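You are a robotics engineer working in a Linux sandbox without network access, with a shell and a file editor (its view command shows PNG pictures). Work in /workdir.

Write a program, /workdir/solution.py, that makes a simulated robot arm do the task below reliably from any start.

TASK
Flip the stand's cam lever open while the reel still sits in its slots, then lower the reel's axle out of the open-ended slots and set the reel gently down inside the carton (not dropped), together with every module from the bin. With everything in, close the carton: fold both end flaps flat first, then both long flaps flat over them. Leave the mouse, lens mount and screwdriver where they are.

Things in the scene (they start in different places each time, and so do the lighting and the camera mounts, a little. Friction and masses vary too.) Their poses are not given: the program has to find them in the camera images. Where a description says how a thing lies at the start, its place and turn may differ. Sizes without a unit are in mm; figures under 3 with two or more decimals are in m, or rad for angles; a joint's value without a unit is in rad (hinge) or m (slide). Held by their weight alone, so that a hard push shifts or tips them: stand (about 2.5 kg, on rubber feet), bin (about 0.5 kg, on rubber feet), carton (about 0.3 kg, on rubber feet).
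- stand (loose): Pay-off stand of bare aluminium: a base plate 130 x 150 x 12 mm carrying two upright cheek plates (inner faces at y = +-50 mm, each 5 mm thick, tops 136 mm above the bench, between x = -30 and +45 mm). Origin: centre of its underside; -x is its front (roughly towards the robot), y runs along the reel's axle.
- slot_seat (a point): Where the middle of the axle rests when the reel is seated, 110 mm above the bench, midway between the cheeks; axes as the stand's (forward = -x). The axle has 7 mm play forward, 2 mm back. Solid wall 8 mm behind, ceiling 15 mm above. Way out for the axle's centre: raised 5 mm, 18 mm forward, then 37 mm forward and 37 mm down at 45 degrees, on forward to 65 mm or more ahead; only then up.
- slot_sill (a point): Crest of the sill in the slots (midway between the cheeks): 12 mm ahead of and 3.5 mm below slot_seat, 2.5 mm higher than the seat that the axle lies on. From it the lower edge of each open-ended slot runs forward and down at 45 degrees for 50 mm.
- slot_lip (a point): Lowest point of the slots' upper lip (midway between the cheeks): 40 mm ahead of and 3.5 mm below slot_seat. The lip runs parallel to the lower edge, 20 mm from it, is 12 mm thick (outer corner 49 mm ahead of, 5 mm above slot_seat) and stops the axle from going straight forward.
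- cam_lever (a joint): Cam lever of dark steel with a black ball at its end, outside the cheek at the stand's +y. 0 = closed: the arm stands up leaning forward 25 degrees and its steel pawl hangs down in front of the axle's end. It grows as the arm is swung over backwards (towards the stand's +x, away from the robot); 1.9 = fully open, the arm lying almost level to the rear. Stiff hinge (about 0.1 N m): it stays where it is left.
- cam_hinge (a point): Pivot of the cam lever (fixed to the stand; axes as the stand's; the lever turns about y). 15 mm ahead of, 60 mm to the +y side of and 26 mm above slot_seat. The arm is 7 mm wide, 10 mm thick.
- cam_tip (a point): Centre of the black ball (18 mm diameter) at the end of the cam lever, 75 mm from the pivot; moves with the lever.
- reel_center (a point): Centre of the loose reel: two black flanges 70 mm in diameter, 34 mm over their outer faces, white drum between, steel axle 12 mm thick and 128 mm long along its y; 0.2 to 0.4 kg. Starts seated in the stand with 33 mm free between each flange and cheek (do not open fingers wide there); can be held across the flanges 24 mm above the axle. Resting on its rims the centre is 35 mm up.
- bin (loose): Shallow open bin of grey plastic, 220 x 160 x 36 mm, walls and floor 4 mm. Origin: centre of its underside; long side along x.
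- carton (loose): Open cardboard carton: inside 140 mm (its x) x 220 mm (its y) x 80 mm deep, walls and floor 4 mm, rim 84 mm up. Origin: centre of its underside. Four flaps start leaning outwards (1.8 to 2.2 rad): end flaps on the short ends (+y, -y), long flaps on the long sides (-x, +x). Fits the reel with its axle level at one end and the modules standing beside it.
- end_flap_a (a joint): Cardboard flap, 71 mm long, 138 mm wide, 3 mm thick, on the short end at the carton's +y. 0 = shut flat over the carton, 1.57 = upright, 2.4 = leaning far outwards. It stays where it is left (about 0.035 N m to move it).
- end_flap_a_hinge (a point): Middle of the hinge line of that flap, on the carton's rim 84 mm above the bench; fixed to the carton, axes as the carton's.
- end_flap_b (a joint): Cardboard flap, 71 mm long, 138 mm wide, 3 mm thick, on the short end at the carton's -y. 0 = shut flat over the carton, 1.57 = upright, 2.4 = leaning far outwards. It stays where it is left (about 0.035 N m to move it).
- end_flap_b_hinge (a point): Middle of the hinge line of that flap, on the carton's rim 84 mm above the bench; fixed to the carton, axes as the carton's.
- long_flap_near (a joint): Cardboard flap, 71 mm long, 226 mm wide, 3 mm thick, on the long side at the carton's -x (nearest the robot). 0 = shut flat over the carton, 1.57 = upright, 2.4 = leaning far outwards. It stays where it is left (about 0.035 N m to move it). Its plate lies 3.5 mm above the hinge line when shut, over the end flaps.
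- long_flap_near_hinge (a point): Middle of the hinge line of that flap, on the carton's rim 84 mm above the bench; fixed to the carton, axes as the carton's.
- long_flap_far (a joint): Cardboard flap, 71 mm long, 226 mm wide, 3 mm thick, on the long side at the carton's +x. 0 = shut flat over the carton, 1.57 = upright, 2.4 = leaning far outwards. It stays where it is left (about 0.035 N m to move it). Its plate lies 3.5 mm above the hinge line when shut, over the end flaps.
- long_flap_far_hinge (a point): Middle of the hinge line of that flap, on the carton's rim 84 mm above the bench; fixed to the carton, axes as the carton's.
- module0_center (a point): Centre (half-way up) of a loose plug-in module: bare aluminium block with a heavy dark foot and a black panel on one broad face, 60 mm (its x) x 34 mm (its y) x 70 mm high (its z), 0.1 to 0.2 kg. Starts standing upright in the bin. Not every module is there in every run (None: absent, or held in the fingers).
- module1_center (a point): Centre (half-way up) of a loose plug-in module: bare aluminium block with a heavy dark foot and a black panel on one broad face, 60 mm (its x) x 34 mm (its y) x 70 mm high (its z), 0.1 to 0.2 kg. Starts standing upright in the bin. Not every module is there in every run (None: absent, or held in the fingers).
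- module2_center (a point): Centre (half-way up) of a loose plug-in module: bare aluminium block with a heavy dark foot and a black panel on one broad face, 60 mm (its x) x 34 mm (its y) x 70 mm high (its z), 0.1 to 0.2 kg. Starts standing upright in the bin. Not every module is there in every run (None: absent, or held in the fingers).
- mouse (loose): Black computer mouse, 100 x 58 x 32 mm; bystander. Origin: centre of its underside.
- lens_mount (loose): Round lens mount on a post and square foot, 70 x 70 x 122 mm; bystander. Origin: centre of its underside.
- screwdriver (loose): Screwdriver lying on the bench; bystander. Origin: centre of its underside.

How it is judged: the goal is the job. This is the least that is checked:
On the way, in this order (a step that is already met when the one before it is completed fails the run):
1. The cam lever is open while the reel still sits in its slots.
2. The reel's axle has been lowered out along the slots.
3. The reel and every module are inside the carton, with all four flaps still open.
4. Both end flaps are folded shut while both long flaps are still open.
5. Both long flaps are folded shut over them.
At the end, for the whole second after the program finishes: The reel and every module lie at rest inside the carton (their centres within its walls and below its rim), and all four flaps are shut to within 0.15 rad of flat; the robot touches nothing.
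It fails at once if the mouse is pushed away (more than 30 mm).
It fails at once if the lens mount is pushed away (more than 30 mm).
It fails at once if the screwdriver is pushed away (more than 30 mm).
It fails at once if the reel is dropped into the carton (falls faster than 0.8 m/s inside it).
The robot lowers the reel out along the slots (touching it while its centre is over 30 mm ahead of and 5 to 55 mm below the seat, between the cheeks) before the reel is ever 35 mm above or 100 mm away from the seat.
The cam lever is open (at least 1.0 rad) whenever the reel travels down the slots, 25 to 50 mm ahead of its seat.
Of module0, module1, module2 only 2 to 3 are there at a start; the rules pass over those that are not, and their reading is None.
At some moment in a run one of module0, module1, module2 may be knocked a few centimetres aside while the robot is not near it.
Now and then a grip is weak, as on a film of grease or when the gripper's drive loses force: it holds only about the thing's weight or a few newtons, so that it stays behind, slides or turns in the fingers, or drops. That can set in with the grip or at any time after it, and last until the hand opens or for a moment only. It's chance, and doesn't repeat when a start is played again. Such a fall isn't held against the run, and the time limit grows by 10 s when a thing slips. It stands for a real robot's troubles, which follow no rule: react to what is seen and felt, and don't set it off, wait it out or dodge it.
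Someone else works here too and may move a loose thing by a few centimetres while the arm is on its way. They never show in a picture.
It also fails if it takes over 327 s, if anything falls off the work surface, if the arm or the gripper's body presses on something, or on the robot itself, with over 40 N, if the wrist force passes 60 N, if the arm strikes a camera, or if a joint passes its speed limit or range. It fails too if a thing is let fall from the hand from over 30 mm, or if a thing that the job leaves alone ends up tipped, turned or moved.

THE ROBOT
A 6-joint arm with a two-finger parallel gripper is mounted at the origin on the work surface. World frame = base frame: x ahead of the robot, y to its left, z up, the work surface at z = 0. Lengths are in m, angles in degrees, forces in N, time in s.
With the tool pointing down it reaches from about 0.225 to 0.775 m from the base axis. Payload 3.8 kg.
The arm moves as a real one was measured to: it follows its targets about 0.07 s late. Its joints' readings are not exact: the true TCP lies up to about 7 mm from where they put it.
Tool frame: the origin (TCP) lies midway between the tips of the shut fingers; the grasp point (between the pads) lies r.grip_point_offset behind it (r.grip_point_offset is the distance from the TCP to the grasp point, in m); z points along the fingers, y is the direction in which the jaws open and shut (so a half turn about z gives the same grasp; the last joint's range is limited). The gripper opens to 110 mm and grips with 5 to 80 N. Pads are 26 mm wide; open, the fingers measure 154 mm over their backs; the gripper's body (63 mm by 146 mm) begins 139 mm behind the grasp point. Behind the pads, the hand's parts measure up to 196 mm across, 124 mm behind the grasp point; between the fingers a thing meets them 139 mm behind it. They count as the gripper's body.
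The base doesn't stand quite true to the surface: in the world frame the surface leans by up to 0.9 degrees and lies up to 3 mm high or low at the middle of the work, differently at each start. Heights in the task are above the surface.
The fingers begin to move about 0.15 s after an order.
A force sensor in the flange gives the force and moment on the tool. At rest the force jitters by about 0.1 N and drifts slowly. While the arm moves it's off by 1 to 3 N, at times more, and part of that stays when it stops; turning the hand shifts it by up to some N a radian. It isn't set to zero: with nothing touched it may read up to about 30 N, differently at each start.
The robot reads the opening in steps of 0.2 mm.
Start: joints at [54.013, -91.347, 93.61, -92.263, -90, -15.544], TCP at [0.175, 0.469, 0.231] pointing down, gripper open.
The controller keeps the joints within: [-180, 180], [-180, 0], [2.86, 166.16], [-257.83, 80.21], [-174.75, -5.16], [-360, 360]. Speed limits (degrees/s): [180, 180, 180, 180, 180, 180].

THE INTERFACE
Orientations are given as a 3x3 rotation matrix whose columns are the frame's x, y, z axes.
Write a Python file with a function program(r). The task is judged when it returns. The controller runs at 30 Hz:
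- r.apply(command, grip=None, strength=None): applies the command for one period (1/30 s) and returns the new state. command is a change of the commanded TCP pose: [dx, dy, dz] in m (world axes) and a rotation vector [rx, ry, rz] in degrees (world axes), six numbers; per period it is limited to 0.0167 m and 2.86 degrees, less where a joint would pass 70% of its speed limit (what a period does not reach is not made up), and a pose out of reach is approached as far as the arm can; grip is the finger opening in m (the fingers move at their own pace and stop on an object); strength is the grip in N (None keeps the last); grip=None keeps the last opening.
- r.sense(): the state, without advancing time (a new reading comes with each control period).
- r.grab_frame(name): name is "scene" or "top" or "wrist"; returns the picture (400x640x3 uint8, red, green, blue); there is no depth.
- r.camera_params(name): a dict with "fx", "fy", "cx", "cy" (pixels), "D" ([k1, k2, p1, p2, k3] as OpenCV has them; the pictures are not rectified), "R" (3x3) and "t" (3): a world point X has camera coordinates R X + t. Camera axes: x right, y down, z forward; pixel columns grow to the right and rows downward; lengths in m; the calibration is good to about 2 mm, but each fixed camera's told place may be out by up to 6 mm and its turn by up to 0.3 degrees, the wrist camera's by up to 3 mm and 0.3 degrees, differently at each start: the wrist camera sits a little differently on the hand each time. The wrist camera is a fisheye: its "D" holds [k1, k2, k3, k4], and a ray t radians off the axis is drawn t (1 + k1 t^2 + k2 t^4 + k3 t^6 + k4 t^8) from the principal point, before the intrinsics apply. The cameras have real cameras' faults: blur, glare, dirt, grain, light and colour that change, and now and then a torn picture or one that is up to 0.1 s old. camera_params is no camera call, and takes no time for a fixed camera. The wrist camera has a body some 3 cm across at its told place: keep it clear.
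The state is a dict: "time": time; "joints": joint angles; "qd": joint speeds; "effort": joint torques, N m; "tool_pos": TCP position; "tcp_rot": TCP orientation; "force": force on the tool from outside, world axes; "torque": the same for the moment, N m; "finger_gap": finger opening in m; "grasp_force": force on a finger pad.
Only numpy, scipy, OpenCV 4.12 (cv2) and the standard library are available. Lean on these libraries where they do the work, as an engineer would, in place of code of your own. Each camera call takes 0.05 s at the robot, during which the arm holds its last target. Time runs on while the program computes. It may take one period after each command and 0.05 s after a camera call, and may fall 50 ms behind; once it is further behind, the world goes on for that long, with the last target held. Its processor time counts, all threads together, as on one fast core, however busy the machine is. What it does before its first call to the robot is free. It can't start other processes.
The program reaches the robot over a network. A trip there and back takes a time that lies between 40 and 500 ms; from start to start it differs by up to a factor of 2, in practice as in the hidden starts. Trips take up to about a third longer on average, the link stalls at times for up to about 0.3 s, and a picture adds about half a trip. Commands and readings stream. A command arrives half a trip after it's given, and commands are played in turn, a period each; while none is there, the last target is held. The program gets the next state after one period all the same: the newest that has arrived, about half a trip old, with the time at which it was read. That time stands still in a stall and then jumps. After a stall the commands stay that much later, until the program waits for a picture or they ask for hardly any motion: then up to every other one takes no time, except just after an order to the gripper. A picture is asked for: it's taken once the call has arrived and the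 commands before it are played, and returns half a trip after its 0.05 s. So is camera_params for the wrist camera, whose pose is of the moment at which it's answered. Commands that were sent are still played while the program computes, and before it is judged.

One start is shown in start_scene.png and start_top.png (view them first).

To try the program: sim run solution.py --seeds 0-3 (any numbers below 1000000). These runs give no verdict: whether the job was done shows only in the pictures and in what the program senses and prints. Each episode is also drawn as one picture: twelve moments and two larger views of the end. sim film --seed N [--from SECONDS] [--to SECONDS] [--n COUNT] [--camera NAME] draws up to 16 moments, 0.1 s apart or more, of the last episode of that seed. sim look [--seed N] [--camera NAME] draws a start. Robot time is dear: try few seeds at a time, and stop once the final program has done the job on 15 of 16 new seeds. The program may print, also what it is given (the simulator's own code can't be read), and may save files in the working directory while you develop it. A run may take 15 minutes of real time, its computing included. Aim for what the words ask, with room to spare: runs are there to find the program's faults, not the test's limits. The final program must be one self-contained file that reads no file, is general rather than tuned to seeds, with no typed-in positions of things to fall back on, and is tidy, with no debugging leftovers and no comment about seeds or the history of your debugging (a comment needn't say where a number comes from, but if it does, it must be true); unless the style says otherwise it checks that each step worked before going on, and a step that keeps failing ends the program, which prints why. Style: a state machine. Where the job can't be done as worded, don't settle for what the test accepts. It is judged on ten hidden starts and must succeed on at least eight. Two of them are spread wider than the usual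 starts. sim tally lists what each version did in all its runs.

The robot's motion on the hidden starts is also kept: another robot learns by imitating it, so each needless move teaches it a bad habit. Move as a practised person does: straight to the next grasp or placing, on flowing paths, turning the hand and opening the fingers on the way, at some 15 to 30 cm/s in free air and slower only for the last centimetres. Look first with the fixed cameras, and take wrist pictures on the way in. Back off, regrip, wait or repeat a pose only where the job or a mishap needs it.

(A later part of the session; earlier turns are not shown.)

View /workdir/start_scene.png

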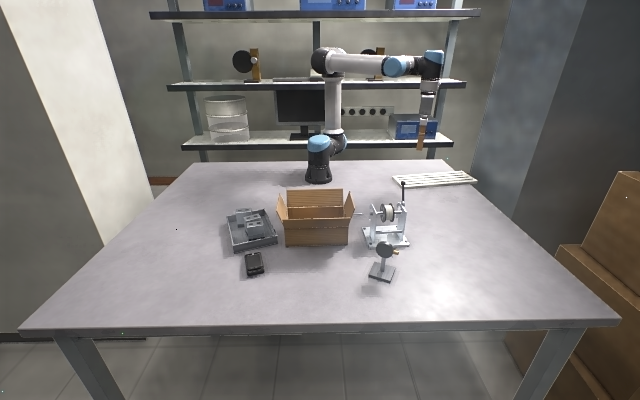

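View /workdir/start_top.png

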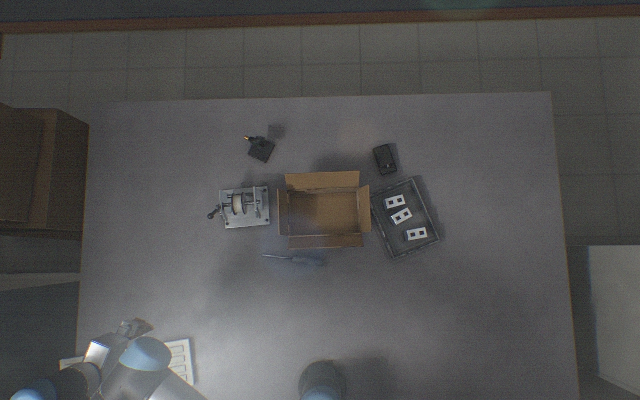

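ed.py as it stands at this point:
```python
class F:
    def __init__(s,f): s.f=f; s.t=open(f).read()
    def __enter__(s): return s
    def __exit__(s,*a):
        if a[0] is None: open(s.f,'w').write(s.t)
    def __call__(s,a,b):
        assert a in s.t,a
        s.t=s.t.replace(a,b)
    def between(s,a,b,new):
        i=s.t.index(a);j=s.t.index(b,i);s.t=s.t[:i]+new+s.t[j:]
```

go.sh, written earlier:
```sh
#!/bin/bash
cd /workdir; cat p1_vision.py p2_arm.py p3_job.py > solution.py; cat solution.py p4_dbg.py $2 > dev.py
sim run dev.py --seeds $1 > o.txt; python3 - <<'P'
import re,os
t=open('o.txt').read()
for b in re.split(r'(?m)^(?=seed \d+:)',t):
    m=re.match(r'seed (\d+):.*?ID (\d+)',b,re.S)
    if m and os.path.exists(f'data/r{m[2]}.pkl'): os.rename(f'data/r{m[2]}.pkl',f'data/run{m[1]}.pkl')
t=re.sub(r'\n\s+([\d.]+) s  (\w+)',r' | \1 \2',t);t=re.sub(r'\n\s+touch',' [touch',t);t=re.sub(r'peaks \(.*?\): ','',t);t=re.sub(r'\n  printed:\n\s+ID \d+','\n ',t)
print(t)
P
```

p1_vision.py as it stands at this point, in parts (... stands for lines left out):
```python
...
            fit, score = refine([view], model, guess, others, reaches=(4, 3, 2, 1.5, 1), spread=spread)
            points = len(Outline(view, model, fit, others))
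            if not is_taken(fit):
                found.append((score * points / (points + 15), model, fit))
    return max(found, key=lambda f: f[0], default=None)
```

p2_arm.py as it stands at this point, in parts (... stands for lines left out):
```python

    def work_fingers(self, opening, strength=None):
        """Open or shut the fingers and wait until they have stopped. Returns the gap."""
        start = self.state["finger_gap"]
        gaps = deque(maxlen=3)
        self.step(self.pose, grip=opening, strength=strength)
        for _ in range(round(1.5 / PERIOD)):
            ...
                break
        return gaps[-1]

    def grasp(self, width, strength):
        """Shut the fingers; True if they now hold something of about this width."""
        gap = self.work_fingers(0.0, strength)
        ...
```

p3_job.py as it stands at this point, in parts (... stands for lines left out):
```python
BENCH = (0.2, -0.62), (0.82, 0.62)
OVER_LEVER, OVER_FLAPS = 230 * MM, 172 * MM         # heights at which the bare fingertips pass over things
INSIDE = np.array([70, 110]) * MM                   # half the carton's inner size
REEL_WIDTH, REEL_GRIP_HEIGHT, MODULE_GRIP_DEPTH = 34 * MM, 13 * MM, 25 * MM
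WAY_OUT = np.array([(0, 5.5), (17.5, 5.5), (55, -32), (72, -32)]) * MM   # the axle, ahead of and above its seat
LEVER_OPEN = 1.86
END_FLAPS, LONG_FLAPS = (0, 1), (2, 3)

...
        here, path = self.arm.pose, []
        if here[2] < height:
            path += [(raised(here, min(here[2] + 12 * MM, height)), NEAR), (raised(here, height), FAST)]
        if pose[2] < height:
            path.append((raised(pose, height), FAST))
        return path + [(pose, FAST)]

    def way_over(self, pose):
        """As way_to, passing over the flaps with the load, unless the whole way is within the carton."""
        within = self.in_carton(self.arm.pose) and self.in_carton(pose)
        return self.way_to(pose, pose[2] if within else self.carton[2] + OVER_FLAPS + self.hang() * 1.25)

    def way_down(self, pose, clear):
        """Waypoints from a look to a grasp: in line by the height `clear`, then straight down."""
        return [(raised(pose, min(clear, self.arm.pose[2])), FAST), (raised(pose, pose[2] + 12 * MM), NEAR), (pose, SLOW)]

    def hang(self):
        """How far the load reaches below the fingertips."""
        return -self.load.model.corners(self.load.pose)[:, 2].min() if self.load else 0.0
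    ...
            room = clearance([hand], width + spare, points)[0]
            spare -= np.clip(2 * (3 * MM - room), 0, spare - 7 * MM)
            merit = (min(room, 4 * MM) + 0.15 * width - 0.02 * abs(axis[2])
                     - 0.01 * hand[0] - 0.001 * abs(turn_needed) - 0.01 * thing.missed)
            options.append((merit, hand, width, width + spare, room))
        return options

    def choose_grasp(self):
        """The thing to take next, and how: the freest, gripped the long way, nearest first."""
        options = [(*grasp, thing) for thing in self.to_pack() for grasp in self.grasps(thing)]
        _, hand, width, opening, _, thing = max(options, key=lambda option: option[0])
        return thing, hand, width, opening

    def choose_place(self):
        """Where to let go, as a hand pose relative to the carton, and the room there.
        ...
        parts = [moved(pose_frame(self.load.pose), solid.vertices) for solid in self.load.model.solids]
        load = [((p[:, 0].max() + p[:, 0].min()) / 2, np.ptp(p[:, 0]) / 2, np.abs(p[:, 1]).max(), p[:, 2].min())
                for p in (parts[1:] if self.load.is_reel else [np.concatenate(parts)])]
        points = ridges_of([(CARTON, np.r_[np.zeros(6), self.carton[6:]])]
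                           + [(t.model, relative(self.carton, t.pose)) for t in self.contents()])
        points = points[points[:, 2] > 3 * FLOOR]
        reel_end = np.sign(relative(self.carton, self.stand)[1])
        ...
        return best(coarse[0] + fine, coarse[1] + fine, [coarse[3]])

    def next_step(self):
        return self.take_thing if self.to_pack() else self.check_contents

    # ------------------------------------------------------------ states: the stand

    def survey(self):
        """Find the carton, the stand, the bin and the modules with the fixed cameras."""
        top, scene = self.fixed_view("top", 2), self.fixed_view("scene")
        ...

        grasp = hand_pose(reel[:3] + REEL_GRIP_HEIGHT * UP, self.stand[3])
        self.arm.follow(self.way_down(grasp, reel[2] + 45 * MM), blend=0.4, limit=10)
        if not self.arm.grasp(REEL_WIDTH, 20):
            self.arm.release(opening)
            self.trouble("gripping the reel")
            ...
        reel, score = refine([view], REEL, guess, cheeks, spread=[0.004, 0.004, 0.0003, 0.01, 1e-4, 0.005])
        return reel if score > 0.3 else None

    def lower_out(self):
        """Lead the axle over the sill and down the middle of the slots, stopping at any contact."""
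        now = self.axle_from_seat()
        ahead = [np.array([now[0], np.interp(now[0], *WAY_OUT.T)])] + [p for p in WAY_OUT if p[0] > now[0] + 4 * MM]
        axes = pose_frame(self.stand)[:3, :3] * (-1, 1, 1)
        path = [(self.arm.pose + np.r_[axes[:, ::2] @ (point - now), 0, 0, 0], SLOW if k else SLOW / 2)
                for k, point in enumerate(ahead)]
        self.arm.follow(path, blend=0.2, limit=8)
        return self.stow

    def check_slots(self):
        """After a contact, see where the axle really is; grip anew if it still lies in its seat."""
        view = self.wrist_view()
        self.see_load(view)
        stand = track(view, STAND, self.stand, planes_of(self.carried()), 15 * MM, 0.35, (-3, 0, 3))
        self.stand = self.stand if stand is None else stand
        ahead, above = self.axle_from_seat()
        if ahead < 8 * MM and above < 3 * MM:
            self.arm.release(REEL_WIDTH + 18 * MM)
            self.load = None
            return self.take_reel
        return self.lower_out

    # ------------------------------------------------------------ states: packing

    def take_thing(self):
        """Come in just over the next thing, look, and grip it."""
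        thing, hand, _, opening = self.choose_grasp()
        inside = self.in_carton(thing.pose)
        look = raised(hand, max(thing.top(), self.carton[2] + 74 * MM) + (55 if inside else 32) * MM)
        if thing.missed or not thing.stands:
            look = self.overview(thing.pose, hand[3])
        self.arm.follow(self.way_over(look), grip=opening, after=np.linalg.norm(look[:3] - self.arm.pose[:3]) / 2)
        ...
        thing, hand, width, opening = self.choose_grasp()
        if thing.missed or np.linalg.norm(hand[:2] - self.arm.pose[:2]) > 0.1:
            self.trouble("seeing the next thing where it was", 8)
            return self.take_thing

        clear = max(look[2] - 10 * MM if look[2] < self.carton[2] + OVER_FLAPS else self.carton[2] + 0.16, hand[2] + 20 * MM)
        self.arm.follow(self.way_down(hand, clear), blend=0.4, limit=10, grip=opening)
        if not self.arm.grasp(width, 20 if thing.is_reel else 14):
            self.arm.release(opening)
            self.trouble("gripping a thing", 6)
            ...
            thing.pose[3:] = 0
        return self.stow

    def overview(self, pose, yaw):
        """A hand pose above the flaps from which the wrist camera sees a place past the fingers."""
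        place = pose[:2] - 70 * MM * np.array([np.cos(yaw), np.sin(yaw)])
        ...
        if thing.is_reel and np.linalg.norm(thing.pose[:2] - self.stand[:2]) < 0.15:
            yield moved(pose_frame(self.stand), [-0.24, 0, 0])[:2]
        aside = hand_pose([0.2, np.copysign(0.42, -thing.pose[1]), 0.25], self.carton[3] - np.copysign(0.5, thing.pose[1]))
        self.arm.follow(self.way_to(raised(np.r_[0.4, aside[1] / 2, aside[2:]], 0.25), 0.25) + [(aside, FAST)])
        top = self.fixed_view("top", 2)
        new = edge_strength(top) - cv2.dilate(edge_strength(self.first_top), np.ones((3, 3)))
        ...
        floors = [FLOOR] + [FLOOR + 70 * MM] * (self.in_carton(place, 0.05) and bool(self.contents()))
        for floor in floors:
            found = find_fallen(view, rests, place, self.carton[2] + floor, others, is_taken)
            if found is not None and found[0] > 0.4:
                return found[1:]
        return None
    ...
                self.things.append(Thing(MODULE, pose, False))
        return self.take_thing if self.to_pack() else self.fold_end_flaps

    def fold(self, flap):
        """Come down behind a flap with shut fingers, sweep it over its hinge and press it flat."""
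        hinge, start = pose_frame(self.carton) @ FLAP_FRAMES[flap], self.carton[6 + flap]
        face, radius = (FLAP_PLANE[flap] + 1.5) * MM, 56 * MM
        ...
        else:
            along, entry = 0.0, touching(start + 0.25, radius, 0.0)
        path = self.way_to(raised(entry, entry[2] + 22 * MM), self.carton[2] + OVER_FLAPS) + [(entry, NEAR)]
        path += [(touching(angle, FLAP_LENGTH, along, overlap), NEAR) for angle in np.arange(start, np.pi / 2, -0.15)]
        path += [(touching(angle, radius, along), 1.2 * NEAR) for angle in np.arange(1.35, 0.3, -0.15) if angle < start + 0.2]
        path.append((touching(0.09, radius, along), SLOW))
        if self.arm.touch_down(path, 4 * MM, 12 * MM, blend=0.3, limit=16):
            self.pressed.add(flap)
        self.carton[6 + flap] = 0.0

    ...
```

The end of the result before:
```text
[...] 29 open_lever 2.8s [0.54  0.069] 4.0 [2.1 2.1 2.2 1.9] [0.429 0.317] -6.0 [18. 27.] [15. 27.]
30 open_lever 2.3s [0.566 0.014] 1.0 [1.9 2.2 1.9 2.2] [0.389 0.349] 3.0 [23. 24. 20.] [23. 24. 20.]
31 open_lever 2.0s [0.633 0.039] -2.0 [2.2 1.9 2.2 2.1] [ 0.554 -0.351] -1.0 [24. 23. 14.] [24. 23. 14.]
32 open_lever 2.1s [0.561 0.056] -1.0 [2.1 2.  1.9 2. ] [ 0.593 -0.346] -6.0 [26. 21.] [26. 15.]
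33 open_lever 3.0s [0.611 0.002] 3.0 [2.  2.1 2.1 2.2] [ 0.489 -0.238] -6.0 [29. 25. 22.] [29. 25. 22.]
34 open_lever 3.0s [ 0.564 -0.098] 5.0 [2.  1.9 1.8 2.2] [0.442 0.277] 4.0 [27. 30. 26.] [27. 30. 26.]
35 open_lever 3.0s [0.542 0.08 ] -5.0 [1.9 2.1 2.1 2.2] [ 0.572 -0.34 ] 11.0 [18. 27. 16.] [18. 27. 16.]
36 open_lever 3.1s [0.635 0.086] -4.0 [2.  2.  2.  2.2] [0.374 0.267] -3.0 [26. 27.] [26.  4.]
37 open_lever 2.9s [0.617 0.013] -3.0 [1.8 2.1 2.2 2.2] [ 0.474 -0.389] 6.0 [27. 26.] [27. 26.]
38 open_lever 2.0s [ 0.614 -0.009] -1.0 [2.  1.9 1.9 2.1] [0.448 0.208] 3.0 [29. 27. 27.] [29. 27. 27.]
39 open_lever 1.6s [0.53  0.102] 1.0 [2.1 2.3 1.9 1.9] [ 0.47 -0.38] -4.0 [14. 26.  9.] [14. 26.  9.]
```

```bash
cd /workdir && python3 - <<'P'
from ed import F
with F('p1_vision.py') as r:
    r('points / (points + 15)','points / (points + 5)')
with F('p2_arm.py') as r:
    r.between('        start = self.state["finger_gap"]\n        gaps','    def grasp(self','''        start, readings = self.state["finger_gap"], {}      # by their time, as a stalled link repeats them
        self.step(self.pose, grip=opening, strength=strength)
        for _ in range(round(1.5 / PERIOD)):
            self.step(self.pose)
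            readings[self.state["time"]] = self.state["finger_gap"]
            gaps = list(readings.values())[-3:]
            if len(gaps) == 3 and abs(gaps[-1] - start) > 2 * MM and np.ptp(gaps) < 0.7 * MM:
                break
        return self.state["finger_gap"]

''')
with F('p3_job.py') as r:
    r('(72, -32)]) * MM   # the axle, ahead of and above its seat','(90, -32)]) * MM   # the axle, ahead of and above its seat\nREEL_GRIP, MODULE_GRIP = 20, 14                     # N')
    r('LEVER_OPEN = 1.86','LEVER_OPEN, FLAP_UPRIGHT = 1.86, 1.64')
    r('self.arm.grasp(REEL_WIDTH, 20)','self.arm.grasp(REEL_WIDTH, REEL_GRIP)')
    r('20 if thing.is_reel else 14','REEL_GRIP if thing.is_reel else MODULE_GRIP')
    r('''        if pose[2] < height:
            path.append((raised(pose, height), FAST))
''','''        if np.linalg.norm(np.linspace(here[:2], pose[:2], 12)[2:-2], axis=1).min() < 0.26:
            round_base = 0.38 * unit(unit(here[:2]) + unit(pose[:2]))
            path.append((np.r_[round_base, max(height, pose[2]), (here[3:] + pose[3:]) / 2], FAST))
        if pose[2] < height:
            path.append((raised(pose, height), FAST))
''')
    r('''        """As way_to, passing over the flaps with the load, unless the whole way is within the carton."""
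        within = self.in_carton(self.arm.pose) and self.in_carton(pose)
        return self.way_to(pose, pose[2] if within else''','''        """As way_to, passing over the flaps with the load, unless the way is straight up or within the carton."""
        here = self.arm.pose
        direct = np.linalg.norm(pose[:2] - here[:2]) < 10 * MM or (self.in_carton(here) and self.in_carton(pose))
        return self.way_to(pose, pose[2] if direct else''')
    r('''abs(turn_needed) - 0.01 * thing.missed)''','''abs(turn_needed) - 0.01 * thing.missed + 0.1 * thing.is_reel)''')
    r('''        """The thing to take next, and how: the freest, gripped the long way, nearest first."""
        options = [(*grasp, thing) for thing in self.to_pack() for grasp in self.grasps(thing)]
        _, hand, width, opening, _, thing = max(options, key=lambda option: option[0])
        return thing, hand, width, opening
''','''        """The thing to take next, and how: the reel, else the freest module, gripped the long way, nearest first."""
        options = [(*grasp, thing) for thing in self.to_pack() for grasp in self.grasps(thing)]
        _, hand, width, opening, _, thing = max(options, key=lambda option: option[0])
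        return thing, hand, width, opening

    def overhanging_flap(self, hand, opening):
        """The flap that leans out into the way of a grasp, or None."""
        room = clearance([hand], opening, CARTON.ridges(self.carton))[0]
        if room > MM or self.in_carton(hand):
            return None
        for flap in range(4):
            carton = self.carton.copy()
            carton[6 + flap] = FLAP_UPRIGHT
            if self.carton[6 + flap] > 1.75 and clearance([hand], opening, CARTON.ridges(carton))[0] > room + MM:
                return flap
        return None
''')
    r('''        points = ridges_of([(CARTON, np.r_[np.zeros(6), self.carton[6:]])]
''','''        flaps = self.carton[6:]
        flaps = np.where(flaps > 1.55, np.maximum(flaps, 1.85), flaps)      # an upright flap gives way to the fingers
        points = ridges_of([(CARTON, np.r_[np.zeros(6), flaps])]
''')
    r.between('    def lower_out(self):','    def check_slots','''    def lower_out(self):
        """Lead the axle over the sill and down the middle of the slots, stopping at any contact."""
        weak = self.arm.follow(self.way_along(WAY_OUT), blend=0.2, limit=8,
                               until=lambda: self.arm.state["grasp_force"] < REEL_GRIP / 2)
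        return self.rest_reel if weak else self.stow

    def rest_reel(self):
        """The grip is failing: rest the reel in its seat or, once over the sill, on the bench, to grip it anew."""
        self.trouble("getting a firm grip on the reel")
        if self.axle_from_seat()[0] < 10 * MM:
            self.arm.follow([(self.axle_at(0, MM), SLOW)], blend=0.2, limit=8)
            return self.leave_reel_seated()
        self.set_down(self.way_along(WAY_OUT[:-1]), self.axle_at(0.1, REEL_RADIUS - SEAT[2]))
        return self.take_thing

    def leave_reel_seated(self):
        self.arm.release(REEL_WIDTH + 18 * MM)
        self.load = None
        return self.take_reel

''')
    r('''        if ahead < 8 * MM and above < 3 * MM:
            self.arm.release(REEL_WIDTH + 18 * MM)
            self.load = None
            return self.take_reel
        return self.lower_out
''','''        return self.leave_reel_seated() if ahead < 8 * MM and above < 3 * MM else self.lower_out
''')
    r('''    def hang(self):''','''    def axle_at(self, ahead, above):
        """The hand pose that brings the carried reel this far ahead of and above its seat."""
        forward, up = np.subtract((ahead, above), self.axle_from_seat())
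        return self.arm.pose + np.r_[pose_frame(self.stand)[:3, :3] @ (-forward, 0, up), 0, 0, 0]

    def way_along(self, way):
        """Waypoints that bring the carried reel onto a way through the slots and along the rest of it."""
        ahead = self.axle_from_seat()[0]
        return ([(self.axle_at(ahead, np.interp(ahead, *way.T)), SLOW / 2)]
                + [(self.axle_at(*point), SLOW) for point in way if point[0] > ahead + 4 * MM])

    def hang(self):''')
    r('REEL_WIDTH, REEL_GRIP_HEIGHT, MODULE_GRIP_DEPTH = 34 * MM, 13 * MM, 25 * MM','REEL_WIDTH, REEL_RADIUS = 34 * MM, 35 * MM\nREEL_GRIP_HEIGHT, MODULE_GRIP_DEPTH = 13 * MM, 25 * MM')
    r('''        thing, hand, _, opening = self.choose_grasp()
        inside''','''        thing, hand, _, opening = self.choose_grasp()
        if self.overhanging_flap(hand, opening) is not None:
            return self.raise_flap
        inside''')
    r('''            return self.take_thing

        clear =''','''            return self.take_thing
        if self.overhanging_flap(hand, opening) is not None:
            return self.raise_flap

        clear =''')
    r('''    def overview(self, pose, yaw):''','''    def raise_flap(self):
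        """Push upright a flap that hangs over the next thing."""
        self.trouble("reaching a thing under a flap")
        _, hand, _, opening = self.choose_grasp()
        flap = self.overhanging_flap(hand, opening)
        if flap is not None:
            self.arm.follow(self.way_to_fold(flap, FLAP_UPRIGHT), blend=0.3, limit=16, grip=0.0, after=30 * MM)
            self.carton[6 + flap] = FLAP_UPRIGHT
        return self.take_thing

    def overview(self, pose, yaw):''')
    r('''    def fold(self, flap):
        """Come down behind a flap with shut fingers, sweep it over its hinge and press it flat."""''','''    def way_to_fold(self, flap, end):
        """Waypoints that bring shut fingers down behind a flap and sweep it about its hinge to the end angle."""''')
    r.between('''        path += [(touching(angle, FLAP_LENGTH, along, overlap), NEAR)''','''            self.pressed.add''','''        upright = max(end, np.pi / 2)
        path += [(touching(angle, FLAP_LENGTH, along, overlap), NEAR) for angle in np.arange(start, upright, -0.15)]
        if end > np.pi / 2:
            return path + [(touching(end, FLAP_LENGTH, along, overlap), NEAR)]
        path += [(touching(angle, radius, along), 1.2 * NEAR) for angle in np.arange(1.35, 0.3, -0.15) if angle < start + 0.2]
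        return path + [(touching(end, radius, along), SLOW)]

    def fold(self, flap):
        """Sweep a flap over and press it flat."""
        if self.arm.touch_down(self.way_to_fold(flap, 0.09), 4 * MM, 12 * MM, blend=0.3, limit=16):
''')
    r('found[0] > 0.4:','found[0] > 0.44:')
    r('''        self.arm.follow(self.way_to(raised(np.r_[0.4, aside[1] / 2, aside[2:]], 0.25), 0.25) + [(aside, FAST)])''','''        self.arm.follow(self.way_to(aside, aside[2]))''')
P
./go.sh 7,8,11,12 p5_drop.py
```

```text
seed 7: ran (59.01 s, 4.6 s of it while the program computed)
  {'wrist_N': 15.41, 'joint_speed': 0.37}; upsets: ['module0 knocked at 29.2 s']
  | 0.0 survey | 0.0 open_lever | 8.8 take_reel | 11.7 lower_out | 13.9 stow [ load -1.0 -2.1 0 s0.57 [ True dz -5.4 F 14.6 | 19.6 take_thing | 24.4 stow [ load -0.4 0.5 0 s0.77 [ True dz -7.3 F 2.6 | 30.8 take_thing | 35.3 stow [ DROP#3 37.1 at [498. 134. 224.]
              trouble keeping hold of a thing | 37.8 find_lost [ fallen (0.81, array([490., -36.,   5.]), array([204.,   5., -91.])) | 38.9 check_contents | 41.5 fold_end_flaps [ True dz -1.6 F 9.4 [ True dz -1.8 F 9.1 | 48.9 check_end_flaps | 50.4 fold_long_flaps [ True dz -3.1 F 8.5 [ True dz -2.2 F 6.9 | 56.0 check_long_flaps
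    Done: the carton is packed and closed.
seed 8: ran (66.43 s, 7.93 s of it while the program computed)
  {'wrist_N': 4.71, 'joint_speed': 0.31}; upsets: ['module2 knocked at 15.1 s']
  | 0.0 survey | 0.0 open_lever | 7.5 take_reel | 10.5 lower_out [ DROP#1 12.1 at [415. 241.  86.] | 12.4 rest_reel
              trouble getting a firm grip on the reel
              trouble keeping hold of a thing | 12.9 find_lost [ fallen (0.31, array([512., 317.,  33.]), array([12.,  0.,  1.])) [ fallen (0.28, array([362.,  95.,  37.]), array([162.,   0.,  32.])) [ fallen (0.34, array([ 99., 701.,  35.]), array([ 9., -0., -1.])) [ fallen (0.31, array([  4., 712.,  34.]), array([ 8., -0.,  1.]))
              trouble finding a lost thing | 29.5 find_lost [ fallen (0.3, array([512., 317.,  33.]), array([12.,  0.,  1.])) [ fallen (0.27, array([362.,  95.,  37.]), array([162.,   0.,  32.])) [ fallen (0.35, array([ 99., 702.,  35.]), array([ 8., -0.,  0.])) [ fallen (0.3, array([  4., 712.,  34.]), array([ 8., -0.,  1.]))
              trouble finding a lost thing | 47.1 find_lost [ fallen (0.33, array([513., 317.,  33.]), array([11., -0.,  1.])) [ fallen (0.28, array([362.,  96.,  37.]), array([163.,   0.,  32.])) [ fallen (0.37, array([ 99., 701.,  35.]), array([ 9., -0.,  0.])) [ fallen (0.28, array([ -5., 535.,  30.]), array([ 8., -0., -0.]))
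              trouble finding a lost thing
    Stopped: failed 3 times at finding a lost thing.
seed 11: ran (83.68 s, 7.75 s of it while the program computed)
  {'wrist_N': 21.29, 'joint_speed': 0.43}; upsets: ['module2 knocked at 22.5 s']
  | 0.0 survey | 0.0 open_lever | 8.0 take_reel | 10.9 lower_out | 13.1 stow [ DROP#1 14.2 at [383. 207. 227.]
              trouble keeping hold of a thing | 15.0 find_lost [ fallen (0.34, array([476., 162.,  28.]), array([77.,  0.,  2.])) [ fallen (0.33, array([332., 155.,  29.]), array([161.,   0.,   6.])) [ fallen (0.5, array([ 510., -140.,   23.]), array([130.,   0.,  -0.])) | 26.9 take_thing | 26.9 raise_flap
              trouble reaching a thing under a flap | 29.8 take_thing | 34.0 stow [ load -0.0 2.3 0 s0.55 [ True dz -4.3 F 15.3 | 39.6 take_thing | 45.0 stow [ load -2.7 -0.6 1 s0.85 [ True dz -4.4 F 12.5 | 51.8 take_thing | 56.4 stow [ load -0.8 0.8 1 s0.68
              trouble seeing into the carton | 59.8 stow [ load 0.3 -1.7 2 s0.69 [ True dz -3.5 F 12.5 | 66.1 check_contents | 67.7 fold_end_flaps [ True dz 0.1 F 18.6 [ True dz 0.2 F 17.0 | 74.3 check_end_flaps | 75.9 fold_long_flaps [ True dz -0.3 F 17.3 [ True dz -0.3 F 13.7 | 80.5 check_long_flaps
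    Done: the carton is packed and closed.
seed 12: ran (50.35 s, 6.29 s of it while the program computed)
  {'wrist_N': 20.26, 'joint_speed': 0.26}; upsets: ['module0 knocked at 14.6 s']
  | 0.0 survey | 0.0 open_lever | 10.2 take_reel | 13.3 lower_out
              bumped: 9 N at the wrist
              trouble moving freely in lower_out | 14.8 check_slots [ load 17.3 -1.4 0 s0.52 | 15.2 lower_out [ DROP#1 16.1 at [ 547. -314.  113.] | 16.5 rest_reel
              trouble getting a firm grip on the reel
              trouble keeping hold of a thing | 16.9 find_lost [ fallen (0.41, array([ 635., -262.,   33.]), array([-4., -0.,  2.])) [ fallen (0.15, array([ 498., -352.,   33.]), array([152.,   0.,  -1.]))
              trouble finding a lost thing | 25.5 find_lost [ fallen (0.42, array([ 636., -262.,   32.]), array([-4.,  0.,  2.])) [ fallen (0.15, array([ 490., -382.,   33.]), array([81., -0., -2.]))
              trouble finding a lost thing | 36.5 find_lost [ fallen (0.4, array([ 652., -323.,   35.]), array([172.,  -0.,  -1.])) [ fallen (0.18, array([ 217., -172.,   39.]), array([332.,  -0.,  33.]))
              trouble finding a lost thing
    Stopped: failed 3 times at finding a lost thing.
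seed 7 drawn, picture: /workdir/pics/film_66_7.png
seed 8 drawn, picture: /workdir/pics/film_66_8.png
seed 11 drawn, picture: /workdir/pics/film_66_11.png
seed 12 drawn, picture: /workdir/pics/film_66_12.png
4 run
```

View /workdir/pics/film_66_8.png

View /workdir/pics/film_66_12.png

```bash
cd /workdir && cat show.py dv.py trace.py; python3 trace.py 12 12.5 16.6 2; python3 show.py 12
```

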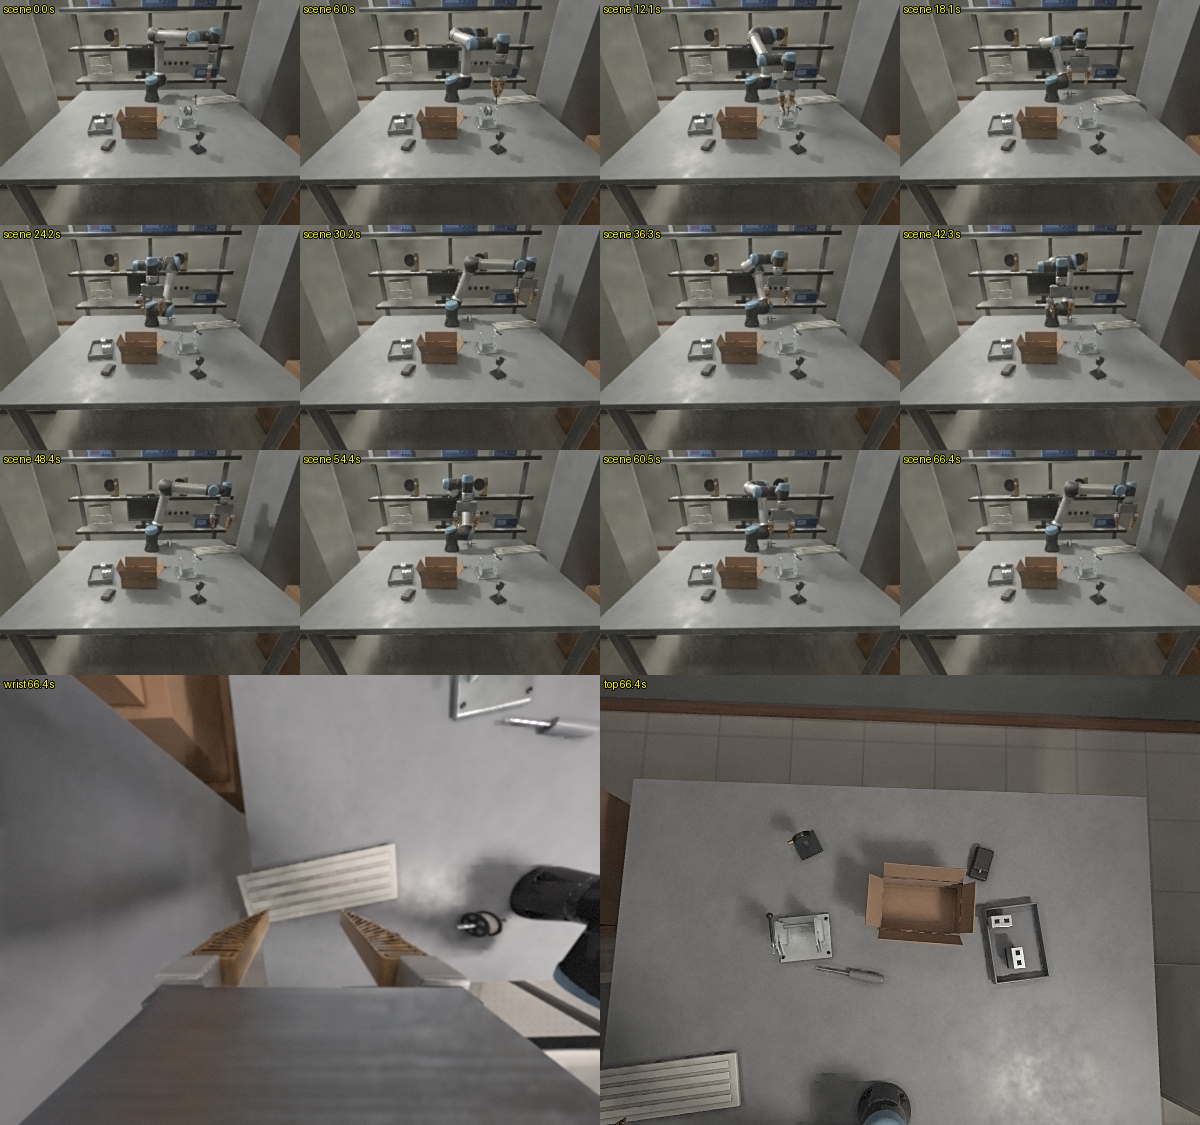

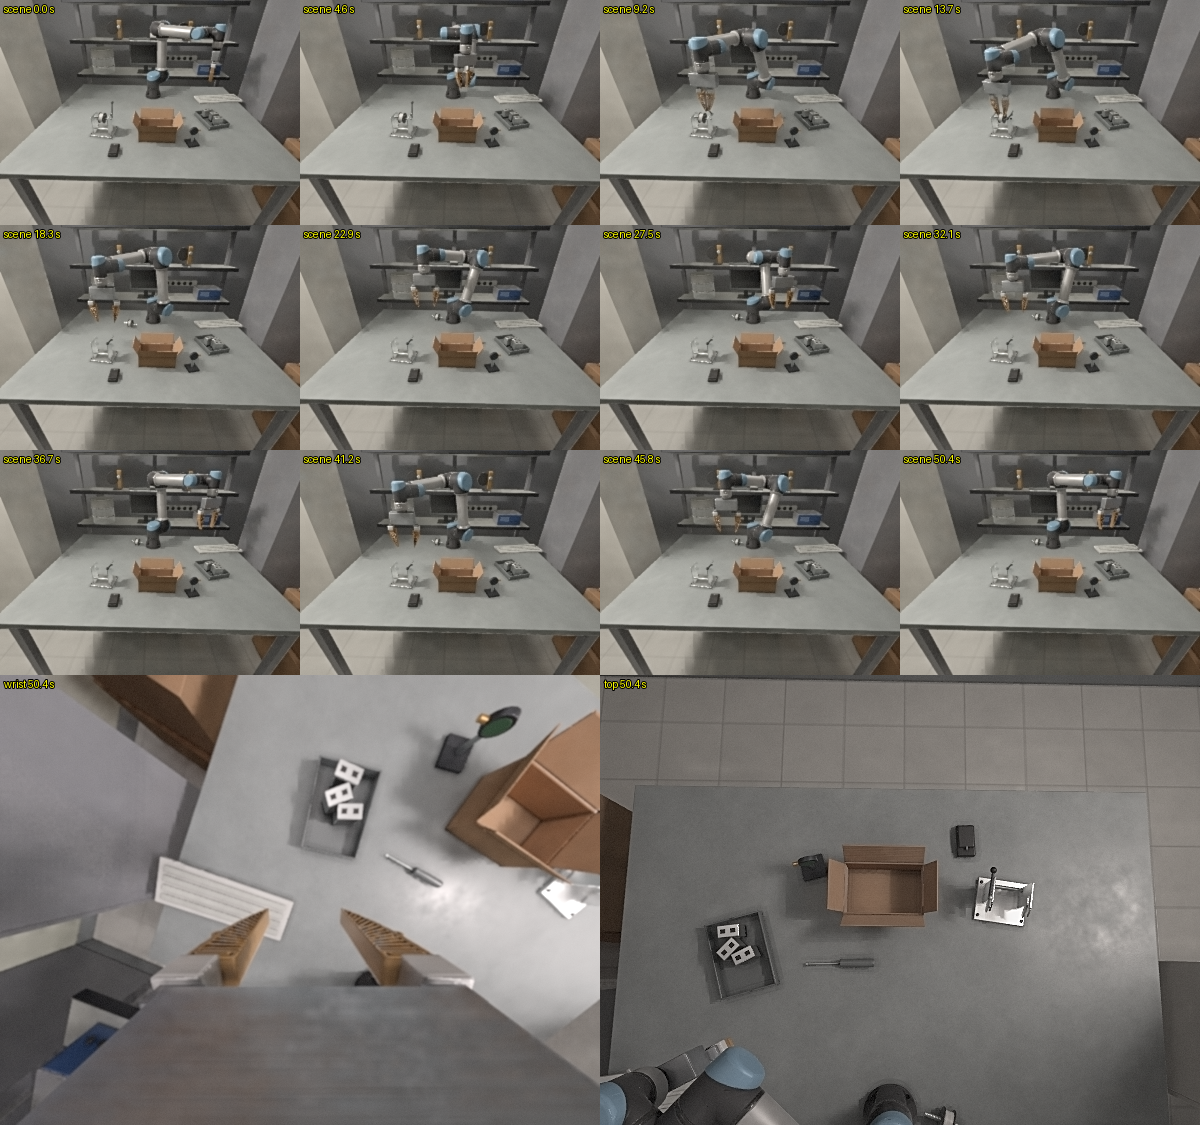

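```text
import sys,pickle,numpy as np,cv2
import solution as S
from dv import draw,sheet
import dv
dv.Outline=S.Outline
np.set_printoptions(suppress=True,linewidth=200)
G=pickle.load(open(f'data/run{sys.argv[1]}.pkl','rb'))
sel=[int(a) for a in sys.argv[2:]]
ims=[]
for n,(im,p,pose,cover,t) in enumerate(G['pics']):
    if (sel and n not in sel) or (not sel and n<3): continue
    v=S.View(im,p,pose,cover);items=[]
    for k,name,q,s in G['fits']:
        if k==n and name:
            print(n,round(t,1),name,(q[:3]*1e3).round(1),np.degrees(q[3:6]).round(1),q[6:].round(2),round(s,2))
            items=[i for i in items if i[0] is not getattr(S,name) or np.linalg.norm(i[1][:2]-q[:2])>.02]+[(getattr(S,name),q)]
    o=cv2.convertScaleAbs(im[...,::-1],alpha=min(2.5,120/im.mean()))
    if sel: o=cv2.resize(o,None,fx=1.5,fy=1.5,interpolation=cv2.INTER_CUBIC)
    for m,q in items:
        ol=S.Outline(v,m,q,spacing=4)
        for px,k in zip(ol.pixels*(1.5 if sel else 1),ol.kind): cv2.circle(o,tuple(np.int32(px*16)),10,[(0,255,0),(0,0,255),(255,128,0)][k],-1,cv2.LINE_AA,4)
    cv2.putText(o,f'{n} t={t:.1f}',(5,20),0,.6,(0,255,255),2);ims.append(o)
sheet(ims[:15],2 if sel else 3)
import pickle,cv2,numpy as np,time
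from p1_vision import *
def L(s): return pickle.load(open(f'data/s{s}.pkl','rb'))
def draw(im,view,items,centre=None,h=80,size=640,others=()):
    c=view.project(np.array([items[0][1][:3] if centre is None else centre]))[0]; s=size/(2*h)
    M=np.array([[s,0,size/2-s*c[0]],[0,s,size/2-s*c[1]]]);o=cv2.warpAffine(np.uint8(im)[...,::-1].copy(),M,(size,size),flags=cv2.INTER_CUBIC)
    o=cv2.convertScaleAbs(o,alpha=min(2.5,125/im.mean()))
    for m,q in items:
        ol=Outline(view,m,q,others,spacing=max(1.5,5/s))
        for p,k in zip(ol.pixels,ol.kind):
            cv2.circle(o,tuple(np.int32((M@np.r_[p,1])*16)),16,[(0,255,0),(0,0,255),(255,128,0)][k],-1,cv2.LINE_AA,4)
    return o
def sheet(ims,n,f='m0.png'):
    ims=list(ims)+[ims[0]*0]*(-len(ims)%n);cv2.imwrite(f,np.vstack([np.hstack(ims[i:i+n]) for i in range(0,len(ims),n)]))
import sys,pickle,numpy as np
np.set_printoptions(suppress=True,linewidth=200)
G=pickle.load(open(f'data/run{sys.argv[1]}.pkl','rb'));a,b=float(sys.argv[2]),float(sys.argv[3]);k=int(sys.argv[4]) if len(sys.argv)>4 else 1
F0=None
for i,(c,kw,s) in enumerate(G['steps']):
    if a<=s['time']<=b and (i%k==0 or kw):
        if F0 is None:F0=s['force']
        print(f"{s['time']:.2f}",(c[:3]*3e4).round(),(s['tool_pos']*1e3).round(1),(s['force']-F0).round(1),round(s['finger_gap']*1e3,1),round(s['grasp_force'],1),kw or '')
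12.53 [  0.   0. -42.] [ 597.7 -321.3  143.2] [0. 0. 0.] 52.0 0.0 
12.59 [  0.   0. -22.] [ 598.  -321.3  136.9] [-0.9  0.4  0.3] 52.0 0.0 
12.67 [ 0.  0. -7.] [ 598.  -321.3  130.9] [-0.5 -0.2  0.4] 52.0 0.0 
12.73 [ 0.  0. -0.] [ 598.  -321.3  126.9] [-0.9 -0.2  0.3] 52.0 0.0 
12.80 [0. 0. 0.] [ 598.1 -321.4  124.4] [-0.8 -0.5  0.5] 52.0 0.0 {'grip': 0.0, 'strength': 20}
12.86 [0. 0. 0.] [ 598.  -321.3  123.1] [-0.7 -0.5  0.4] 52.0 0.0 
12.88 [0. 0. 0.] [ 598.  -321.3  122.9] [-0.6 -0.1  0.6] 52.0 0.0 
13.00 [0. 0. 0.] [ 598.1 -321.4  122.6] [-0.6 -0.2  0.7] 52.0 0.0 
13.07 [0. 0. 0.] [ 598.1 -321.4  122.6] [-0.5  0.   0.7] 52.0 0.0 
13.13 [0. 0. 0.] [ 598.1 -321.4  122.6] [-0.6 -0.1  0.7] 45.2 0.0 
13.20 [0. 0. 0.] [ 598.1 -321.3  122.6] [-0.3  0.4  1. ] 32.4 20.0 
13.27 [0. 0. 0.] [ 598.1 -321.3  122.6] [-0.7  0.   1. ] 32.4 20.0 
13.33 [ 0. -0.  2.] [ 598.1 -321.3  122.6] [-0.7  0.3  0.8] 32.4 20.0 
13.40 [ 0. -0. 20.] [ 598.1 -321.3  122.6] [-0.5 -0.   0.8] 32.4 20.0 
13.47 [ 0. -0. 30.] [ 598.1 -321.3  122.6] [-0.7  0.2  0.7] 32.4 20.0 
13.53 [-12.   2.  24.] [ 598.1 -321.4  122.6] [-0.4  0.   0.9] 32.4 20.0 
13.60 [-47.   6.   7.] [ 598.1 -321.4  122.6] [-0.6  0.1 -0.1] 32.4 20.0 
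13.67 [-59.   8.   0.] [ 598.  -321.3  123.1] [-0.8 -0.6 -1.8] 32.4 20.0 
13.73 [-59.   8.   0.] [ 598.  -321.3  124.6] [-0.7 -0.6 -1.8] 32.2 20.0 
13.80 [-58.   8.  -3.] [ 597.7 -321.3  126.5] [ 0.  -0.5 -1.3] 32.0 20.0 
13.87 [-49.   7. -25.] [ 596.  -321.1  127.6] [ 0.7 -0.6 -0.3] 31.9 20.0 
13.93 [-42.   6. -42.] [ 592.7 -320.6  128. ] [ 0.7 -0.1  0.3] 31.9 20.0 
13.99 [-42.   6. -42.] [ 589.3 -320.1  128. ] [ 0.5 -0.7 -0.5] 31.9 20.0 
14.07 [-42.   6. -42.] [ 584.8 -319.5  128. ] [ 0.6 -0.6 -0. ] 31.7 20.0 
14.12 [-42.   6. -42.] [ 581.8 -319.1  127.6] [ 1.4 -0.2  4.1] 31.9 20.0 
14.20 [0. 0. 0.] [ 579.1 -318.9  126.2] [ 4.9  0.5 14.1] 31.9 20.0 
14.27 [58. -8. 60.] [ 576.9 -318.7  124.6] [ 5.   1.  21.4] 31.9 20.0 
14.33 [ 83. -11.  86.] [ 574.  -318.5  122.1] [ 1.8  0.5 20.6] 31.9 20.0 
14.40 [64. -9. 66.] [ 571.  -318.1  119.2] [ 1.4 -0.2 19.1] 31.9 20.0 
14.47 [ 2. -0.  2.] [ 569.2 -317.8  117.4] [ 0.4 -0.9 16.2] 31.9 20.0 
14.53 [0. 0. 0.] [ 571.6 -318.   119.6] [ 0.1 -1.7  2.8] 31.9 20.0 
14.60 [0. 0. 0.] [ 575.8 -318.2  123.6] [-0.6 -0.2 -3.3] 31.9 20.0 
14.67 [0. 0. 0.] [ 579.9 -318.8  127.4] [ 1.1 -0.4 -1.8] 31.9 20.0 
14.73 [0. 0. 0.] [ 581.  -318.9  128.4] [-0.2 -0.8 -2.5] 31.9 20.0 
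14.80 [0. 0. 0.] [ 581.  -318.8  128.3] [-0.7 -0.5 -2.7] 31.9 20.0 
14.87 [0. 0. 0.] [ 580.9 -318.8  128.3] [-0.7 -0.4 -2.7] 31.9 20.0 
15.32 [0. 0. 0.] [ 580.9 -318.8  128.3] [-0.8 -0.6 -2.7] 31.9 20.0 
15.38 [-0. -0. 10.] [ 580.9 -318.8  128.3] [-0.6 -0.7 -2.9] 31.9 20.0 
15.45 [-17.   2.  19.] [ 580.9 -318.8  128.3] [-0.6 -0.7 -2.6] 31.9 20.0 
15.52 [-52.   7.   4.] [ 580.9 -318.8  128.3] [-0.7 -0.7 -2.9] 31.9 20.0 
15.58 [-59.   8.  -0.] [ 580.8 -318.7  128.4] [-0.4 -0.5 -3.1] 31.9 20.0 
15.65 [-59.   8.  -0.] [ 580.5 -318.8  129.1] [ 0.1 -0.5 -2.5] 31.9 20.0 
15.72 [-57.   8.  -5.] [ 579.  -318.5  130.1] [ 0.4 -1.1 -2.7] 31.9 20.0 
15.78 [-47.   7. -30.] [ 575.7 -318.1  130.4] [-0.2 -0.6 -3.3] 31.9 20.0 
15.85 [-42.   6. -42.] [ 571.7 -317.5  130.4] [-0.2 -0.7 -3.6] 31.9 20.0 
15.92 [-42.   6. -42.] [ 567.8 -317.   130.4] [-0.6 -0.5 -2.9] 31.9 20.0 
15.98 [-42.   6. -42.] [ 564.2 -316.5  129.7] [-0.5 -0.3 -1.7] 31.9 20.0 
16.05 [-42.   6. -42.] [ 561.1 -316.1  127.8] [-0.3 -1.  -2. ] 31.9 20.0 
16.12 [-42.   6. -42.] [ 558.2 -315.6  124.9] [-0.5 -0.6 -2. ] 31.9 20.0 
16.18 [-42.   6. -42.] [ 555.4 -315.2  122.1] [-0.1 -0.3 -2.2] 31.9 20.0 {'grip': 0.040400000000000005}
16.25 [-42.   6. -42.] [ 552.6 -314.8  119.2] [ 0.  -0.5 -2. ] 31.9 20.0 
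16.32 [-42.   6. -42.] [ 549.8 -314.5  116.5] [-0.1 -0.5 -2.1] 31.9 20.0 
16.38 [-42.   6. -42.] [ 547.3 -314.1  113.9] [ 0.1 -0.8 -2. ] 31.9 20.0 {'grip': 0.0}
16.45 [-42.   6. -42.] [ 544.2 -313.6  110.8] [-0.1 -0.2 -2.5] 31.9 20.0 
16.52 [-42.   6. -42.] [ 541.4 -313.3  108. ] [-0.7 -0.5  0.5] 36.4 0.0 
16.58 [-0.  0. -0.] [ 538.8 -313.   105.4] [-0.1 -0.3  0.7] 39.4 0.0 
3 6.2 LOADED_STAND [ 598.9 -321.1   -0.4] [-8.1 -0.2  0.2] [0.13] 0.65
3 6.2 LOADED_STAND [ 599.  -321.1   -0.3] [-8.1 -0.2  0.2] [0.13] 0.65
4 11.4 LOADED_STAND [ 598.2 -321.    -0.3] [-7.9  0.   0.2] [1.84] 0.66
4 11.4 REEL [ 598.1 -321.4  109.6] [-8.  0.  0.] [] 0.62
5 14.9 STAND [ 598.4 -321.1    0.5] [-7.9 -0.1  0.2] [1.85] 0.64
6 18.2 STAND [ 599.6 -321.2   -0.8] [-8.  -0.2  0.2] [1.85] 0.62
6 18.2 REEL [ 609.2 -330.8  109.2] [-8.  0. -0.] [] 0.13
6 18.2 REEL [ 635.4 -262.    33.2] [-4.  -0.   1.8] [] 0.45
6 18.2 REEL [ 610.6 -248.7   33.5] [90.  -0.   0.6] [] 0.35
6 18.2 REEL [ 651.2 -326.3   33.7] [172.   -0.    0.5] [] 0.39
6 18.2 REEL [ 607.6 -251.2   34.3] [83.  -0.   1.6] [] 0.25
6 18.2 REEL [ 606.6 -335.9   38. ] [-0.7  0.  28.7] [] 0.38
6 18.2 REEL [ 647.7 -340.    39.5] [162.5  -0.   33.1] [] 0.27
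6 18.2 REEL [ 645.4 -252.1   38.2] [20.  -0.  31.2] [] 0.23
6 18.2 REEL [ 636.8 -260.7   35.2] [-3.3  0.  21.2] [] 0.29
7 20.8 REEL [ 233.8 -167.3   33.2] [151.    0.   -0.6] [] 0.08
7 20.8 REEL [ 221.4 -161.7   33.4] [155.2   0.   -0.3] [] 0.08
7 20.8 REEL [ 243.3 -158.7   33.2] [123.2   0.    0.4] [] 0.01
7 20.8 REEL [ 498.4 -352.3   33. ] [151.6   0.   -0.5] [] 0.15
7 20.8 REEL [ 484.2 -342.6   38. ] [ 7.3 -0.  31.7] [] 0.11
7 20.8 REEL [ 238.3 -171.4   37.1] [330.4  -0.   29.5] [] 0.09
7 20.8 REEL [ 234.3 -171.3   38.1] [335.7   0.   30.9] [] 0.06
7 20.8 REEL [ 232.5 -172.6   38.5] [343.8  -0.   31.5] [] 0.03
9 29.8 STAND [ 599.7 -321.3   -0.7] [-7.9 -0.1  0.1] [1.85] 0.63
9 29.8 REEL [ 609.3 -331.3  109.3] [-8.  0. -0.] [] 0.14
9 29.8 REEL [ 607.3 -251.2   34.1] [82.9 -0.   1.8] [] 0.22
9 29.8 REEL [ 636.4 -262.3   32.5] [-4.1  0.   1.9] [] 0.45
9 29.8 REEL [ 640.1 -260.7   32.1] [180.6   0.   -3.5] [] 0.42
9 29.8 REEL [ 651.4 -322.8   34.9] [172.5  -0.   -1.5] [] 0.42
9 29.8 REEL [ 649.1 -329.2   39.8] [162.9   0.   32.1] [] 0.32
9 29.8 REEL [ 607.  -335.5   38.2] [-4.6  0.  29.8] [] 0.37
9 29.8 REEL [ 620.7 -361.8   38.3] [56.5 -0.  30.8] [] 0.24
9 29.8 REEL [ 607.3 -306.9   41.3] [175.    0.   34.9] [] 0.32
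10 32.1 REEL [ 486.8 -364.3   33.6] [65.8  0.   0.2] [] 0.16
10 32.1 REEL [ 235.2 -168.5   32.9] [148.   -0.   -0.4] [] 0.05
10 32.1 REEL [ 243.6 -159.    33.2] [122.6  -0.    0.2] [] 0.01
10 32.1 REEL [ 489.6 -382.2   32.8] [81.1 -0.  -1.6] [] 0.16
10 32.1 REEL [ 484.6 -342.3   37.8] [ 7.6 -0.  31.9] [] 0.14
10 32.1 REEL [ 238.9 -170.2   37.6] [329.1  -0.   31.2] [] 0.06
10 32.1 REEL [ 480.7 -352.    38.1] [64.9 -0.  27.5] [] 0.16
10 32.1 REEL [ 238.3 -180.2   37.8] [340.4  -0.   31.7] [] 0.07
12 40.7 STAND [ 599.7 -321.4   -0.6] [-7.9 -0.1  0.1] [1.86] 0.63
12 40.7 REEL [ 609.3 -330.9  109.4] [-7.9  0.   0. ] [] 0.15
12 40.7 REEL [ 609.5 -246.9   32.4] [86.7 -0.   1.3] [] 0.31
12 40.7 REEL [ 636.2 -262.2   32.7] [-4.2  0.   1.7] [] 0.4
12 40.7 REEL [ 651.5 -322.9   34.5] [172.4  -0.   -0.9] [] 0.42
12 40.7 REEL [ 610.3 -249.    33.6] [90.1  0.   1.1] [] 0.28
12 40.7 REEL [ 607.  -336.    37.9] [-4.4  0.  28.3] [] 0.36
12 40.7 REEL [ 620.8 -362.7   38. ] [52.8 -0.  28.7] [] 0.25
12 40.7 REEL [ 608.8 -306.9   37.6] [173.4   0.   35.1] [] 0.34
12 40.7 REEL [ 648.9 -329.3   39.9] [163.3   0.   31.7] [] 0.35
13 43.7 REEL [ 497.4 -352.    33.1] [150.5   0.   -1.4] [] 0.17
13 43.7 REEL [ 233.6 -167.5   33.2] [148.6   0.   -0.6] [] 0.07
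13 43.7 REEL [ 493.5 -346.8   33.1] [165.7  -0.    0. ] [] 0.09
13 43.7 REEL [ 243.4 -160.4   33.1] [123.7  -0.    0.2] [] -0.01
13 43.7 REEL [ 227.2 -168.3   38.1] [311.2   0.   31.5] [] 0.08
13 43.7 REEL [ 484.4 -342.6   37.7] [ 6.3  0.  32.1] [] 0.12
13 43.7 REEL [ 216.6 -171.6   39.2] [331.7  -0.   33.3] [] 0.2
13 43.7 REEL [ 230.  -176.9   38.2] [356.9  -0.   32.1] [] 0.1
```

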